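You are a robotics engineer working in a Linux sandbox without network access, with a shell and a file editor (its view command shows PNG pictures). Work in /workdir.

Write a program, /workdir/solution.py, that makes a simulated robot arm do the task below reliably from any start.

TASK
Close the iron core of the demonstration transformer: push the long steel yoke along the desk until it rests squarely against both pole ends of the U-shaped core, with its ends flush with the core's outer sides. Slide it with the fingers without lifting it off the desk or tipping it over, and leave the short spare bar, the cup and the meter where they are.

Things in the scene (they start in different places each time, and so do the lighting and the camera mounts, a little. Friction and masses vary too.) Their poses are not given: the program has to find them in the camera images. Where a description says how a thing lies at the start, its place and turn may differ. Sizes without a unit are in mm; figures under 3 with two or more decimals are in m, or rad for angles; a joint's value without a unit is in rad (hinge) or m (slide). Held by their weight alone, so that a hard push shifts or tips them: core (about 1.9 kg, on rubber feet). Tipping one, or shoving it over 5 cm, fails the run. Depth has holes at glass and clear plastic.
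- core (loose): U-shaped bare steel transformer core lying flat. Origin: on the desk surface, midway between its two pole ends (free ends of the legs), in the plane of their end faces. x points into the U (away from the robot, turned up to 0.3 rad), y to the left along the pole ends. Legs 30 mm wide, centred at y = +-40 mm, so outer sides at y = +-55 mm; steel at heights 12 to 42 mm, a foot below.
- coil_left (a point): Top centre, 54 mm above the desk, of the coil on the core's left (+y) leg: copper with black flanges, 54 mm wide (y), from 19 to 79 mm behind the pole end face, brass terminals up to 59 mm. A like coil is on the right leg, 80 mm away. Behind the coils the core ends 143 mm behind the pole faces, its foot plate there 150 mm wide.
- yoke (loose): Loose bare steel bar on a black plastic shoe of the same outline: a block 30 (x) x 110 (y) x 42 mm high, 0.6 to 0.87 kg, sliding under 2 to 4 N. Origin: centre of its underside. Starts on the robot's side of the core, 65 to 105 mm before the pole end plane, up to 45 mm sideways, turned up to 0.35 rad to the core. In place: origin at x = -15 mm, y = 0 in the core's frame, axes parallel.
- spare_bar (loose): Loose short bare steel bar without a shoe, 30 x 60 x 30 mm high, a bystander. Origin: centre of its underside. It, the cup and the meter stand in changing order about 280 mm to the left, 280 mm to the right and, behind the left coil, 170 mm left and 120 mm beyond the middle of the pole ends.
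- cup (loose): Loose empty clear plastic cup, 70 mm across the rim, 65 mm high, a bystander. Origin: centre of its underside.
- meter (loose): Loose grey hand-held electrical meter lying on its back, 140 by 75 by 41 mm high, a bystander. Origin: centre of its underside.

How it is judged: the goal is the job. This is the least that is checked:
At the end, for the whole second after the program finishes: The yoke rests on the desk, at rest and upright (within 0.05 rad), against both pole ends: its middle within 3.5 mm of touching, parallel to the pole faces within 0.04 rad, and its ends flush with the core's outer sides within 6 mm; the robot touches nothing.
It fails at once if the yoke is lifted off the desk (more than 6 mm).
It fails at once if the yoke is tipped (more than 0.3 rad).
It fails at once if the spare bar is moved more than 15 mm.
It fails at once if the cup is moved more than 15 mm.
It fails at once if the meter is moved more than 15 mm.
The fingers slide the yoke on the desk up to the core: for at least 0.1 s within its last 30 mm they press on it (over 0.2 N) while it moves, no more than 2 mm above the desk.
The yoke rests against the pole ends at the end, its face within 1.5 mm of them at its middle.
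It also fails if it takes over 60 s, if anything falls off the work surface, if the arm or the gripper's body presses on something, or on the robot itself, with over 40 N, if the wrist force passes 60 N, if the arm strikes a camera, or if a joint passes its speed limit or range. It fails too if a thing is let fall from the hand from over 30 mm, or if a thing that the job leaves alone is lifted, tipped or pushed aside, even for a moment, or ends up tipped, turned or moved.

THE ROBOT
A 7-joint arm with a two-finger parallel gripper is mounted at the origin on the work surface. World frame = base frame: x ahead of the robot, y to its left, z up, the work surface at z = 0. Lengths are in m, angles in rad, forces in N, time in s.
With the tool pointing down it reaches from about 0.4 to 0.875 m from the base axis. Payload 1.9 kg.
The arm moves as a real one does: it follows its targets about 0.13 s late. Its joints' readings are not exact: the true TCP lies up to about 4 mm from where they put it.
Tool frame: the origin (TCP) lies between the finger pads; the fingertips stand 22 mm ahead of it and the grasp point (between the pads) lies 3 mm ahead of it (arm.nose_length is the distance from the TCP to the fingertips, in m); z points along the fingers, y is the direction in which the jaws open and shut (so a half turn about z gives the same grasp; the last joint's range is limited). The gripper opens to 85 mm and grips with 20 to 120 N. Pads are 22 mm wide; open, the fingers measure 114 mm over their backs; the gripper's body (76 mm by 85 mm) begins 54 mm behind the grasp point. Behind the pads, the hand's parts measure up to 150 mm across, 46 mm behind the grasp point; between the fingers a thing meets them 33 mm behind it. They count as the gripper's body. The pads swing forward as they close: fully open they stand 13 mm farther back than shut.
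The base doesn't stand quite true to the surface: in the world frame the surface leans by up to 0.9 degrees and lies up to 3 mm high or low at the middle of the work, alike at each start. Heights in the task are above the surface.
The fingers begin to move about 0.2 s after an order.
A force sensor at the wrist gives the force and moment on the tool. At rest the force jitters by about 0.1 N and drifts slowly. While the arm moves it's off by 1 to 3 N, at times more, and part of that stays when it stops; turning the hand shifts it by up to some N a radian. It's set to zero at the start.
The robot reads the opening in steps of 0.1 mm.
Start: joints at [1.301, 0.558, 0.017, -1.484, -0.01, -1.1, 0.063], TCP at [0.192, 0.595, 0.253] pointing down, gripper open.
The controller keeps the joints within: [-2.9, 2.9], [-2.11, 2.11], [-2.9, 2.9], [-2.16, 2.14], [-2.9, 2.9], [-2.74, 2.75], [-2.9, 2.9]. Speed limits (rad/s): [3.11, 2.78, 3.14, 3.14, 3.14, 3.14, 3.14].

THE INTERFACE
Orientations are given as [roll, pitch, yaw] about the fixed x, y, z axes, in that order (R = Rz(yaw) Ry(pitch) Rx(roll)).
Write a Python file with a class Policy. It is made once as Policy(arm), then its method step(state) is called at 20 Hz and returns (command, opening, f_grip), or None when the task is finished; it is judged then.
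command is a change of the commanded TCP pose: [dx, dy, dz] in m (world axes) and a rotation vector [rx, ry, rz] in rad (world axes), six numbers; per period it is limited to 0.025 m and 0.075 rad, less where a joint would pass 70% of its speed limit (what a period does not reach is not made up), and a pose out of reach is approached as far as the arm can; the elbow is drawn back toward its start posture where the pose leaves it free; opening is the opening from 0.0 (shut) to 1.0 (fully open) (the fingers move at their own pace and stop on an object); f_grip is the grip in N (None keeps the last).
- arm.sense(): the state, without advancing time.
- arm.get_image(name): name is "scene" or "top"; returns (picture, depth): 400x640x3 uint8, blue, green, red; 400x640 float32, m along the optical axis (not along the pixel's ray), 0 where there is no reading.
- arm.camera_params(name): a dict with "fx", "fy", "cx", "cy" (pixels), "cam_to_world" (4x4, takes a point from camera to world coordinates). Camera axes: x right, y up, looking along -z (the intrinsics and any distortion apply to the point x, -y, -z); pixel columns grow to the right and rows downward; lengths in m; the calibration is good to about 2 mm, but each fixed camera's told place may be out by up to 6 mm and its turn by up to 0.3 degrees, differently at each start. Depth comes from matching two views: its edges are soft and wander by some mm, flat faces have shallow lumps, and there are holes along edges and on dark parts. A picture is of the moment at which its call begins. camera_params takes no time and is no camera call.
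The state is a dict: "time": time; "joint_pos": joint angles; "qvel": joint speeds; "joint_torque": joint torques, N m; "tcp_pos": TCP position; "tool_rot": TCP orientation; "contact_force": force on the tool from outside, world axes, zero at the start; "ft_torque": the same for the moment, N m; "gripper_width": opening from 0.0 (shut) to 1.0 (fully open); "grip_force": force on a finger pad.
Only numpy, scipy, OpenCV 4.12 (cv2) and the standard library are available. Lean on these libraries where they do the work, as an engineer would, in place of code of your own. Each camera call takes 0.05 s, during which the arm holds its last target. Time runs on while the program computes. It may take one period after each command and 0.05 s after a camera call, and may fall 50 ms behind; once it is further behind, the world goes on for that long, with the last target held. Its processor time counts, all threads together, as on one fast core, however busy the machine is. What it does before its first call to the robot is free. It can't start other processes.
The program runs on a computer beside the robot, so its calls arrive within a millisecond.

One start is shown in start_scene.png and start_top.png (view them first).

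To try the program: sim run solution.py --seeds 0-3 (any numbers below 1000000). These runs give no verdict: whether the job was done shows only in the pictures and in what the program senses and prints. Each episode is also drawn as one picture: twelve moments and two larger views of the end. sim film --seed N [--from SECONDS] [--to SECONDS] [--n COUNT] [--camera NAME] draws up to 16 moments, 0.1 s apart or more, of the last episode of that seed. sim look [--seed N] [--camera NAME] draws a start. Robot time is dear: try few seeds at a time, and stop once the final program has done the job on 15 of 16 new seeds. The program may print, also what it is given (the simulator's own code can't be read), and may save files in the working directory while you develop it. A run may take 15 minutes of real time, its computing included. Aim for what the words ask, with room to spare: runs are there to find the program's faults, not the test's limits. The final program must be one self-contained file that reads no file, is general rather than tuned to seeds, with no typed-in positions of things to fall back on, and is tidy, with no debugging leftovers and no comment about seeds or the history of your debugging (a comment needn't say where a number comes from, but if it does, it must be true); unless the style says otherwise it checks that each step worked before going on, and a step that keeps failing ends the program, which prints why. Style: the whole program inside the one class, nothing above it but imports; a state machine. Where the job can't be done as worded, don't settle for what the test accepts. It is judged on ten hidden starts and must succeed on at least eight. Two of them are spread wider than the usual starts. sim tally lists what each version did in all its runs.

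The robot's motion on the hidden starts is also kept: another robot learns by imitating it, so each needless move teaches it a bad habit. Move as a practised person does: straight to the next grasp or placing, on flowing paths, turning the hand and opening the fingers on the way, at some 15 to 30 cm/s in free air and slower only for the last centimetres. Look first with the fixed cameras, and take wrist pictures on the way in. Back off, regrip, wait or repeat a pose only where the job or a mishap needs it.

View /workdir/start_scene.png

View /workdir/start_top.png

```bash
cd /workdir; ls -la; sim --help; sim run --help; sim look --help; sim film --help; nproc
```

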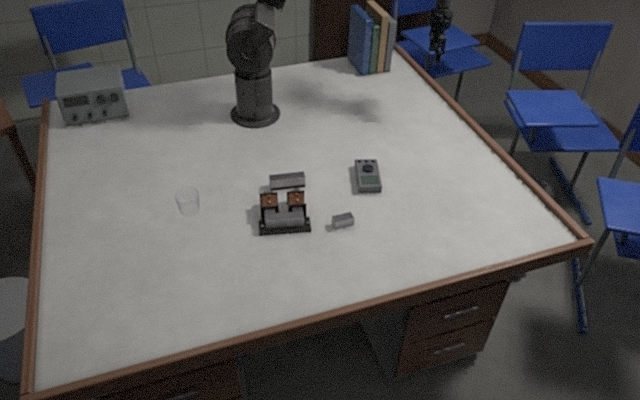

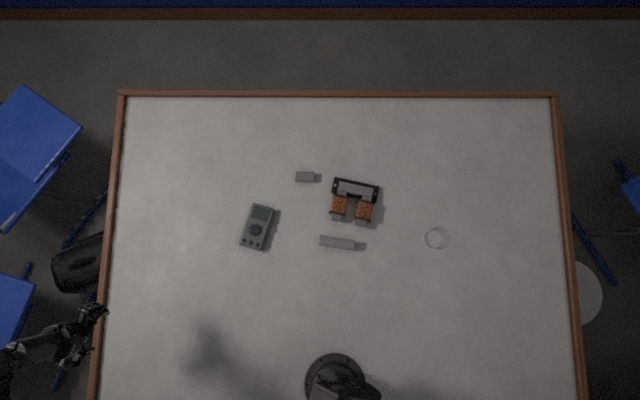

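```text
total 712
drwxr-xr-x  3 agent agent   4096 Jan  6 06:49 .
drwxr-xr-x 23 root  root    4096 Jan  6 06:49 ..
drwxr-xr-x  2 agent agent   4096 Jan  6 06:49 pics
-rw-r--r--  1 agent agent 397023 Jan  1  1970 start_scene.png
-rw-r--r--  1 agent agent 317443 Jan  1  1970 start_top.png
usage: sim [-h] {run,look,film,tally} ...

positional arguments:
  {run,look,film,tally}

options:
  -h, --help            show this help message and exit
usage: sim run [-h] [--seeds SEEDS] [--film] program

positional arguments:
  program

options:
  -h, --help     show this help message and exit
  --seeds SEEDS
  --film
usage: sim look [-h] [--seed SEED] [--camera CAMERA]

options:
  -h, --help       show this help message and exit
  --seed SEED
  --camera CAMERA
usage: sim film [-h] [--seed SEED] [--from START] [--to STOP] [--n N]
                [--camera CAMERA]

options:
  -h, --help       show this help message and exit
  --seed SEED
  --from START
  --to STOP
  --n N
  --camera CAMERA
4
```

```bash
cd /workdir; mkdir -p data; cat > probe.py <<'E'
import numpy as np, pickle, glob, os, time
class Policy:
    def __init__(s, arm): s.arm=arm
    def step(s, st):
        d={'st':st}
        for n in ('top','scene'):
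            d[n]=[s.arm.get_image(n) for _ in range(4)]
            d[n+'_p']=s.arm.camera_params(n)
        print(st, d['top_p'], d['scene_p'], s.arm.nose_length, [a for a in dir(s.arm) if a[0]!='_'])
        pickle.dump(d,open('data/p%d.pkl'%time.time_ns(),'wb'))
        return None
E
sim run probe.py --seeds 0-5; ls data pics
```

```text
seed 0: ran (1.7 s)
  peaks (forces smoothed over 0.04 s; joint_speed as a share of its limit): {'wrist_N': 0.02, 'joint_speed': 0.0}
  printed:
    {'time': 0.0, 'joint_pos': array([ 1.30120829,  0.55889283,  0.01740799, -1.48482117, -0.01020692,
           -1.09960695,  0.0626057 ]), 'qvel': array([-0.00156925, -0.00079788, -0.00150934, -0.00024565,  0.00071937,
            0.00305975,  0.00020288]), 'joint_torque': array([-3.95753647e-01, -5.11224416e+01, -2.67269927e+00,  1.96295889e+01,
           -7.27836037e-01, -1.08399487e-02,  8.94585631e-03]), 'tcp_pos': array([0.19215793, 0.59441785, 0.25239613]), 'tool_rot': array([-3.14155223e+00,  1.64413712e-03,  1.25802630e+00]), 'contact_force': array([0., 0., 0.]), 'ft_torque': array([-0.00292087, -0.00188933, -0.00439346]), 'grip_force': 0.0, 'gripper_width': 1.0003278688524588} {'fx': 375.26307126631326, 'fy': 375.26307126631326, 'cx': 317.719123060942, 'cy': 199.33228887296536, 'cam_to_world': array([[-0.00732826,  0.98529735, -0.17069103,  0.37814442],
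           [-0.99992183, -0.00894962, -0.00873123,  0.02179247],
           [-0.01013048,  0.1706137 ,  0.98528592,  1.18655458],
           [ 0.        ,  0.        ,  0.        ,  1.        ]])} {'fx': 527.1715097235868, 'fy': 527.1715097235868, 'cx': 317.0635533938493, 'cy': 192.90664685948073, 'cam_to_world': array([[ 0.35782838, -0.62824154,  0.69084833,  1.61453924],
           [ 0.93369486,  0.23030513, -0.27417779, -0.36934992],
           [ 0.01314396,  0.74315012,  0.66899561,  1.08050145],
           [ 0.        ,  0.        ,  0.        ,  1.        ]])} 0.022 ['PlanningError', 'camera_params', 'get_image', 'nose_length', 'sense']
seed 1: ran (1.7 s)
  peaks (forces smoothed over 0.04 s; joint_speed as a share of its limit): {'wrist_N': 0.02, 'joint_speed': 0.0}
  printed:
    {'time': 0.0, 'joint_pos': array([ 1.30121204,  0.55889627,  0.01740276, -1.48482491, -0.01020586,
           -1.09959702,  0.06259828]), 'qvel': array([-0.00132004, -0.00016498,  0.00174207,  0.00122865,  0.0009333 ,
            0.00176616,  0.00069112]), 'joint_torque': array([-3.94454624e-01, -5.11127756e+01, -2.66805249e+00,  1.96410952e+01,
           -7.19225720e-01, -7.12754156e-03,  8.79451331e-03]), 'tcp_pos': array([0.19215831, 0.59441834, 0.25239294]), 'tool_rot': array([-3.14155379e+00,  1.64133488e-03,  1.25803258e+00]), 'contact_force': array([0., 0., 0.]), 'ft_torque': array([ 0.00433551, -0.00991944,  0.00293477]), 'grip_force': 0.0, 'gripper_width': 1.0003278688524588} {'fx': 375.26307126631326, 'fy': 375.26307126631326, 'cx': 317.719123060942, 'cy': 199.33228887296536, 'cam_to_world': array([[-0.01991404,  0.98365067, -0.17898265,  0.36078212],
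           [-0.9996691 , -0.02250525, -0.01245846,  0.03211251],
           [-0.01628282,  0.17867532,  0.98377335,  1.20785682],
           [ 0.        ,  0.        ,  0.        ,  1.        ]])} {'fx': 527.1715097235868, 'fy': 527.1715097235868, 'cx': 317.0635533938493, 'cy': 192.90664685948073, 'cam_to_world': array([[ 0.37688136, -0.61073819,  0.6963902 ,  1.61707136],
           [ 0.92611461,  0.23506963, -0.29504915, -0.39030459],
           [ 0.0164976 ,  0.75613566,  0.65420692,  1.04185627],
           [ 0.        ,  0.        ,  0.        ,  1.        ]])} 0.022 ['PlanningError', 'camera_params', 'get_image', 'nose_length', 'sense']
seed 2: ran (1.7 s)
  peaks (forces smoothed over 0.04 s; joint_speed as a share of its limit): {'wrist_N': 0.02, 'joint_speed': 0.0}
  printed:
    {'time': 0.0, 'joint_pos': array([ 1.30121709,  0.5588964 ,  0.01740518, -1.48482152, -0.01020995,
           -1.09959401,  0.06260078]), 'qvel': array([ 0.0011973 ,  0.00051498,  0.00092335, -0.00148807,  0.00072292,
            0.0008966 ,  0.00016432]), 'joint_torque': array([-3.95928025e-01, -5.11216479e+01, -2.68249903e+00,  1.96294835e+01,
           -7.25187943e-01, -1.01839336e-02, -1.50941144e-03]), 'tcp_pos': array([0.19215581, 0.59442216, 0.2523941 ]), 'tool_rot': array([-3.14155576e+00,  1.63490761e-03,  1.25803900e+00]), 'contact_force': array([0., 0., 0.]), 'ft_torque': array([ 0.00109188,  0.00569642, -0.00310248]), 'grip_force': 0.0, 'gripper_width': 1.0003278688524588} {'fx': 375.26307126631326, 'fy': 375.26307126631326, 'cx': 317.719123060942, 'cy': 199.33228887296536, 'cam_to_world': array([[ 0.01453309,  0.98455608, -0.17446524,  0.37224796],
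           [-0.99977209,  0.01703727,  0.01286429,  0.04900378],
           [ 0.01563803,  0.17423852,  0.9845793 ,  1.21329029],
           [ 0.        ,  0.        ,  0.        ,  1.        ]])} {'fx': 527.1715097235868, 'fy': 527.1715097235868, 'cx': 317.0635533938493, 'cy': 192.90664685948073, 'cam_to_world': array([[ 0.35854834, -0.62144157,  0.69660136,  1.63375081],
           [ 0.93347862,  0.24490879, -0.2619873 , -0.36302301],
           [-0.007794  ,  0.74419759,  0.66791406,  1.06621443],
           [ 0.        ,  0.        ,  0.        ,  1.        ]])} 0.022 ['PlanningError', 'camera_params', 'get_image', 'nose_length', 'sense']
seed 3: ran (1.7 s)
  peaks (forces smoothed over 0.04 s; joint_speed as a share of its limit): {'wrist_N': 0.02, 'joint_speed': 0.0}
  printed:
    {'time': 0.0, 'joint_pos': array([ 1.30121346,  0.55889572,  0.01740143, -1.48482195, -0.01020081,
           -1.099599  ,  0.06260196]), 'qvel': array([ 3.07729079e-04,  8.51321572e-04, -4.34260335e-04, -1.09127462e-03,
           -1.02733592e-04, -5.64349704e-04, -5.79168156e-05]), 'joint_torque': array([-3.86114552e-01, -5.11175202e+01, -2.67745254e+00,  1.96206560e+01,
           -7.25439241e-01, -4.57356578e-03,  1.08118412e-02]), 'tcp_pos': array([0.19215704, 0.59441932, 0.25239416]), 'tool_rot': array([-3.14154994e+00,  1.64005955e-03,  1.25802686e+00]), 'contact_force': array([0., 0., 0.]), 'ft_torque': array([-0.00288547, -0.00401132, -0.00613401]), 'grip_force': 0.0, 'gripper_width': 1.0003278688524588} {'fx': 375.26307126631326, 'fy': 375.26307126631326, 'cx': 317.719123060942, 'cy': 199.33228887296536, 'cam_to_world': array([[ 0.02308163,  0.9892442 , -0.14444085,  0.38528288],
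           [-0.99955686,  0.02011896, -0.02193865,  0.0321964 ],
           [-0.01879669,  0.14488322,  0.9892702 ,  1.21391188],
           [ 0.        ,  0.        ,  0.        ,  1.        ]])} {'fx': 527.1715097235868, 'fy': 527.1715097235868, 'cx': 317.0635533938493, 'cy': 192.90664685948073, 'cam_to_world': array([[ 0.35836695, -0.62489885,  0.69359538,  1.63298269],
           [ 0.93357496,  0.23724496, -0.26861239, -0.37847788],
           [ 0.00330357,  0.74378508,  0.66841068,  1.0673104 ],
           [ 0.        ,  0.        ,  0.        ,  1.        ]])} 0.022 ['PlanningError', 'camera_params', 'get_image', 'nose_length', 'sense']
seed 4: ran (1.7 s)
  peaks (forces smoothed over 0.04 s; joint_speed as a share of its limit): {'wrist_N': 0.02, 'joint_speed': 0.0}
  printed:
    {'time': 0.0, 'joint_pos': array([ 1.30121293,  0.55889643,  0.01740412, -1.48481894, -0.01020508,
           -1.09959925,  0.06259382]), 'qvel': array([-3.57783859e-04, -8.48867043e-04, -8.80329482e-04,  1.56273663e-04,
            5.50879412e-04,  1.31198221e-04, -6.23354430e-05]), 'joint_torque': array([-3.92459226e-01, -5.11294706e+01, -2.68098480e+00,  1.96312561e+01,
           -7.29836407e-01,  2.54111067e-03, -3.85098988e-03]), 'tcp_pos': array([0.19215746, 0.59442098, 0.25239482]), 'tool_rot': array([-3.14155217e+00,  1.63783875e-03,  1.25803866e+00]), 'contact_force': array([0., 0., 0.]), 'ft_torque': array([ 0.01139341, -0.00818322,  0.01223522]), 'grip_force': 0.0, 'gripper_width': 1.0003278688524588} {'fx': 375.26307126631326, 'fy': 375.26307126631326, 'cx': 317.719123060942, 'cy': 199.33228887296536, 'cam_to_world': array([[ 0.01167203,  0.98353666, -0.18033135,  0.36186063],
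           [-0.99960744,  0.00688322, -0.02715864,  0.01897018],
           [-0.02547026,  0.18057755,  0.98323091,  1.211082  ],
           [ 0.        ,  0.        ,  0.        ,  1.        ]])} {'fx': 527.1715097235868, 'fy': 527.1715097235868, 'cx': 317.0635533938493, 'cy': 192.90664685948073, 'cam_to_world': array([[ 3.57730398e-01, -6.10624901e-01,  7.06516944e-01,
             1.63055265e+00],
           [ 9.33824686e-01,  2.33394692e-01, -2.71105835e-01,
            -3.53392588e-01],
           [ 6.46668564e-04,  7.56745762e-01,  6.53708982e-01,
             1.06726627e+00],
           [ 0.00000000e+00,  0.00000000e+00,  0.00000000e+00,
             1.00000000e+00]])} 0.022 ['PlanningError', 'camera_params', 'get_image', 'nose_length', 'sense']
seed 5: ran (1.7 s)
  peaks (forces smoothed over 0.04 s; joint_speed as a share of its limit): {'wrist_N': 0.02, 'joint_speed': 0.0}
  printed:
    {'time': 0.0, 'joint_pos': array([ 1.30121374,  0.55889245,  0.01740314, -1.48482767, -0.01020437,
           -1.09960397,  0.06259268]), 'qvel': array([-0.00070094, -0.00160274,  0.00042029, -0.00027222,  0.00064846,
           -0.00167682, -0.00105041]), 'joint_torque': array([-3.88427577e-01, -5.11318183e+01, -2.67212579e+00,  1.96162068e+01,
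           -7.31580653e-01, -1.25844599e-02,  1.28903899e-02]), 'tcp_pos': array([0.1921559 , 0.59441569, 0.25239426]), 'tool_rot': array([-3.14155268e+00,  1.64730203e-03,  1.25803954e+00]), 'contact_force': array([0., 0., 0.]), 'ft_torque': array([-0.00096287,  0.00257731,  0.00413145]), 'grip_force': 0.0, 'gripper_width': 1.0003278688524588} {'fx': 375.26307126631326, 'fy': 375.26307126631326, 'cx': 317.719123060942, 'cy': 199.33228887296536, 'cam_to_world': array([[-0.01597799,  0.98590339, -0.16655094,  0.37067501],
           [-0.99986113, -0.01496585,  0.00733038,  0.04406172],
           [ 0.00473447,  0.16664494,  0.9860056 ,  1.19899302],
           [ 0.        ,  0.        ,  0.        ,  1.        ]])} {'fx': 527.1715097235868, 'fy': 527.1715097235868, 'cx': 317.0635533938493, 'cy': 192.90664685948073, 'cam_to_world': array([[ 0.35309652, -0.62810343,  0.69340387,  1.62077442],
           [ 0.93528658,  0.2181968 , -0.27862013, -0.38138524],
           [ 0.02370375,  0.74691113,  0.66450124,  1.06618801],
           [ 0.        ,  0.        ,  0.        ,  1.        ]])} 0.022 ['PlanningError', 'camera_params', 'get_image', 'nose_length', 'sense']
6 run
data:
p1799218164849682783.pkl
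p1799218164850179673.pkl
p1799218164860813961.pkl
p1799218164888130940.pkl
p1799218167986813487.pkl
p1799218168034006791.pkl

pics:
```

```bash
cd /workdir; cat > viz.py <<'E'
import numpy as np, pickle, glob, cv2
def cloud(dep,p):
    v,u=np.mgrid[:400,:640]
    P=np.stack([(u-p['cx'])/p['fx']*dep,-(v-p['cy'])/p['fy']*dep,-dep],-1)
    T=p['cam_to_world']; return P@T[:3,:3].T+T[:3,3]
def proj(X,p):
    T=p['cam_to_world']; c=(np.asarray(X)-T[:3,3])@T[:3,:3]
    return np.stack([p['cx']+p['fx']*c[...,0]/-c[...,2],p['cy']-p['fy']*c[...,1]/-c[...,2]],-1)
if __name__=='__main__':
  rows=[]
  for f in sorted(glob.glob('data/p*.pkl')):
    d=pickle.load(open(f,'rb')); row=[]
    for n in ('top','scene'):
        im,dep=d[n][0]; p=d[n+'_p']; W=cloud(dep,p)
        u,v=proj([0.62,0,0],p).astype(int)
        sl=np.s_[v-55:v+55,u-55:u+55]
        h=cv2.applyColorMap(np.clip((W[...,2]+.01)/.08*255,0,255).astype('u1'),cv2.COLORMAP_TURBO); h[dep==0]=0
        row+=[cv2.resize(x[sl],None,fx=4,fy=4,interpolation=cv2.INTER_NEAREST) for x in (cv2.convertScaleAbs(im,alpha=1.5),h)]
        print(n,[np.std((d[n][0][k].astype(float)-d[n][1][k])[sl][(dep[sl]>0)&(d[n][1][1][sl]>0)]) for k in (0,1)])
    rows.append(np.hstack(row))
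  cv2.imwrite('a.png',np.vstack(rows[:3]));cv2.imwrite('b.png',np.vstack(rows[3:]))
E
python3 viz.py
```

View /workdir/a.png

View /workdir/b.png

```text
top [np.float64(2.0487797926360867), np.float64(0.0038073657894718994)]
scene [np.float64(3.724442866093688), np.float64(0.005691187679966528)]
top [np.float64(1.9539230339637457), np.float64(0.003605285296028321)]
scene [np.float64(3.9713339248988246), np.float64(0.005491152450385435)]
top [np.float64(2.2837585840644614), np.float64(0.0037068670221669926)]
scene [np.float64(4.0951926101512965), np.float64(0.00572314399177459)]
top [np.float64(2.0417219801476394), np.float64(0.003822636928647411)]
scene [np.float64(3.818017517108077), np.float64(0.00553899246760782)]
top [np.float64(2.1847621753179816), np.float64(0.00372133252388236)]
scene [np.float64(4.10077813380253), np.float64(0.005348127899687459)]
top [np.float64(1.9687624194994322), np.float64(0.003945681223404754)]
scene [np.float64(3.7850784652186635), np.float64(0.00578217040946462)]
```

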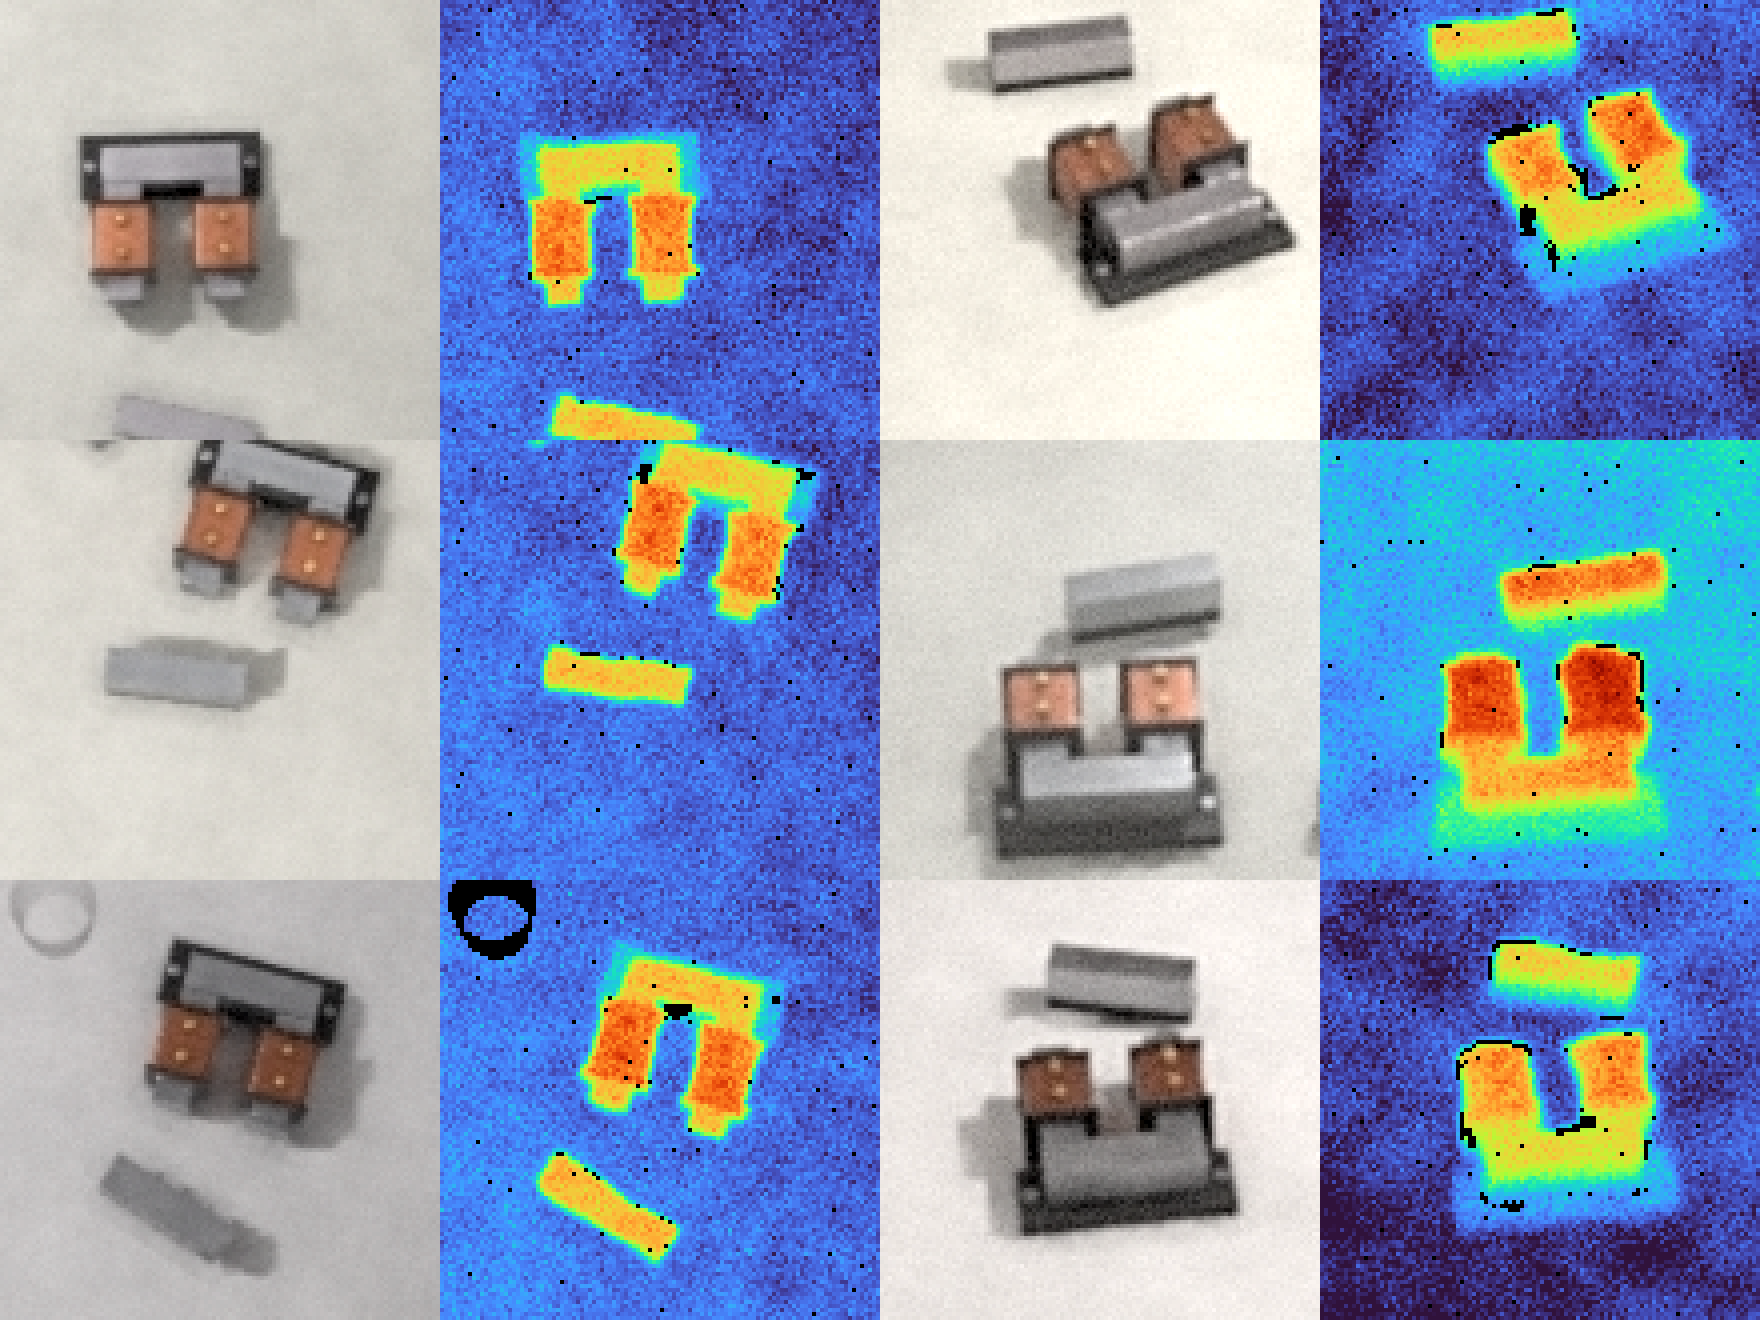

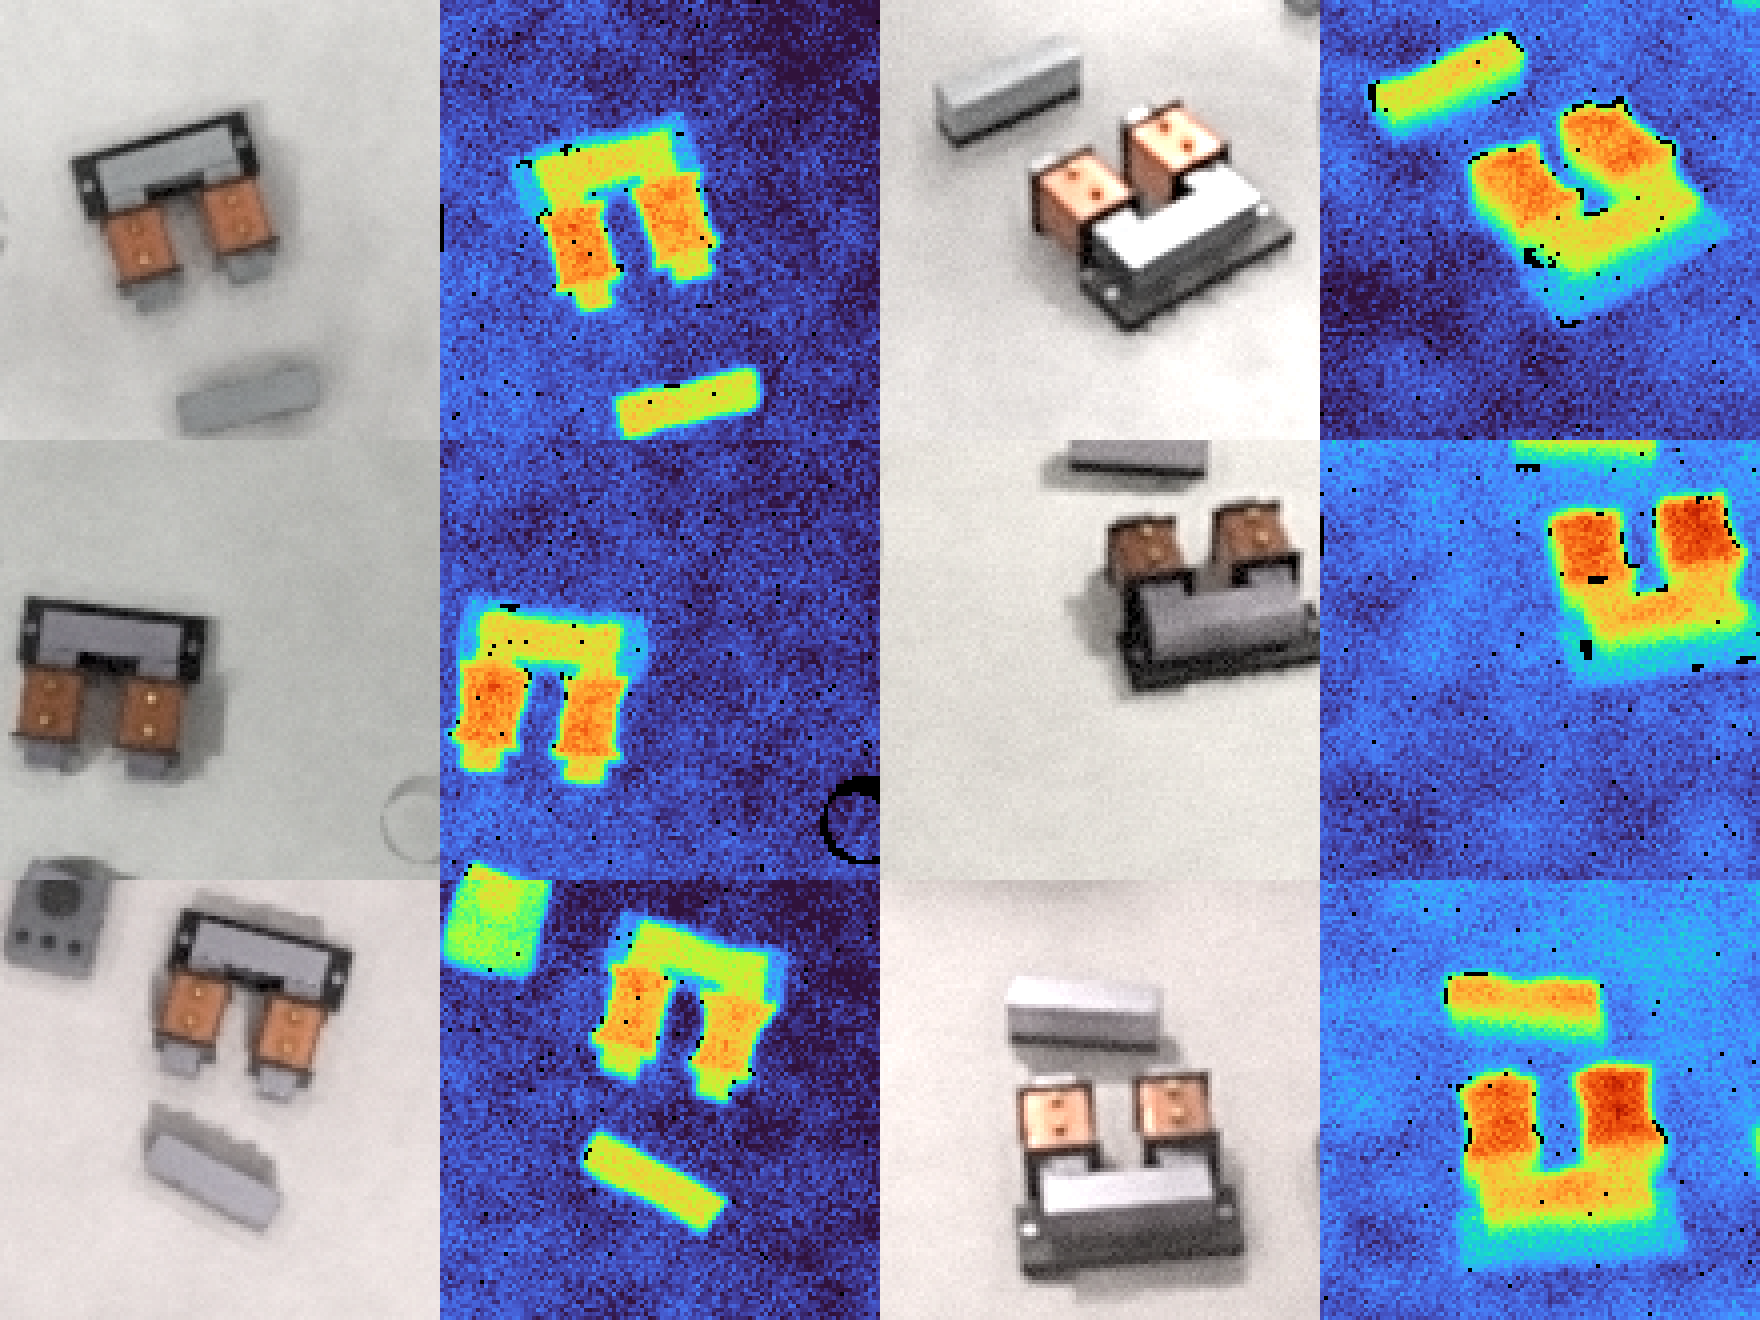

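```bash
cd /workdir; cat > v2.py <<'E'
from viz import *
def plane(W,dep):
    m=(dep>0)&(W[...,0]>.3)&(W[...,0]<.9)&(abs(W[...,1])<.35)&(abs(W[...,2])<.03); P=W[m]; k=np.ones(len(P),bool)
    A=np.c_[P[:,:2],np.ones(len(P))]
    for t in (.012,.008,.007): c=np.linalg.lstsq(A[k],P[k,2],rcond=None)[0]; k=abs(A@c-P[:,2])<t
    return c
rows=[];rows2=[]
for f in sorted(glob.glob('data/p*.pkl')):
    d=pickle.load(open(f,'rb')); row=[]; 
    for n in ('top','scene'):
        p=d[n+'_p']; im=np.mean([x[0] for x in d[n]],0).astype('f4'); D=np.array([x[1] for x in d[n]]); dep=D.sum(0)/np.maximum((D>0).sum(0),1)
        W=cloud(dep,p); c=plane(W,dep); H=W[...,2]-W[...,:2]@c[:2]-c[2]; H[dep==0]=0
        m=(H>.03)&(H<.07)&(im[...,2]>1.4*im[...,0])&(W[...,0]>.4)&(W[...,0]<.9)&(abs(W[...,1])<.3)
        cc=W[m][:,:2].mean(0); print(n,c[:2].round(4),(c@[.6,0,1]).round(4),cc.round(4),np.median(H[m]).round(4))
        if n=='top': c0=cc
        gx,gy=np.meshgrid(c0[0]+np.linspace(.12,-.2,480),c0[1]+np.linspace(.14,-.14,420),indexing='ij')
        uv=proj(np.stack([gx,gy,.042+gx*c[0]+gy*c[1]+c[2]],-1),p).astype('f4')
        I=cv2.remap(im,uv[...,0],uv[...,1],cv2.INTER_CUBIC); I=np.clip(I*220/np.median(I),0,255).astype('u1'); J=I.copy()
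        for k,col in zip((0,3),((0,0,255),(0,160,0))):
            Wk=cloud(D[k],p); Hk=(Wk[...,2]-Wk[...,:2]@c[:2]-c[2]).astype('f4'); Hk[D[k]==0]=H[D[k]==0]
            h=cv2.remap(Hk,uv[...,0],uv[...,1],cv2.INTER_LINEAR)
            cs,_=cv2.findContours((h>.021).astype('u1'),cv2.RETR_LIST,cv2.CHAIN_APPROX_NONE); cv2.drawContours(J,cs,-1,col,1)
        row+=[I,J]
    rows.append(np.hstack(row))
cv2.imwrite('a.png',np.vstack(rows[:3]));cv2.imwrite('b.png',np.vstack(rows[3:]))
E
python3 v2.py
```

View /workdir/a.png

View /workdir/b.png

```text
top [-0.0071  0.0086] -0.0014 [0.6012 0.0401] 0.0498
scene [-0.0057  0.0096] -0.0035 [0.6017 0.0351] 0.0499
top [-0.0067  0.0139] -0.0004 [ 0.7094 -0.0328] 0.0509
scene [-0.0112  0.016 ] 0.0085 [ 0.7008 -0.0307] 0.0504
top [-0.0037  0.0128] 0.0012 [ 0.6514 -0.0065] 0.05
scene [-0.007   0.0163] -0.0049 [ 0.6436 -0.0023] 0.0517
top [-0.0087  0.0173] -0.0044 [0.6061 0.0308] 0.0507
scene [-0.0055  0.0153] -0.0029 [0.6168 0.016 ] 0.0497
top [-0.0074  0.0127] -0.004 [0.5748 0.0983] 0.0499
scene [-0.01    0.0114] -0.0 [0.5766 0.0907] 0.0513
top [-0.0089  0.0115] -0.0056 [ 0.6815 -0.0131] 0.0503
scene [-0.01   0.013] 0.0025 [ 0.6798 -0.0144] 0.051
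```

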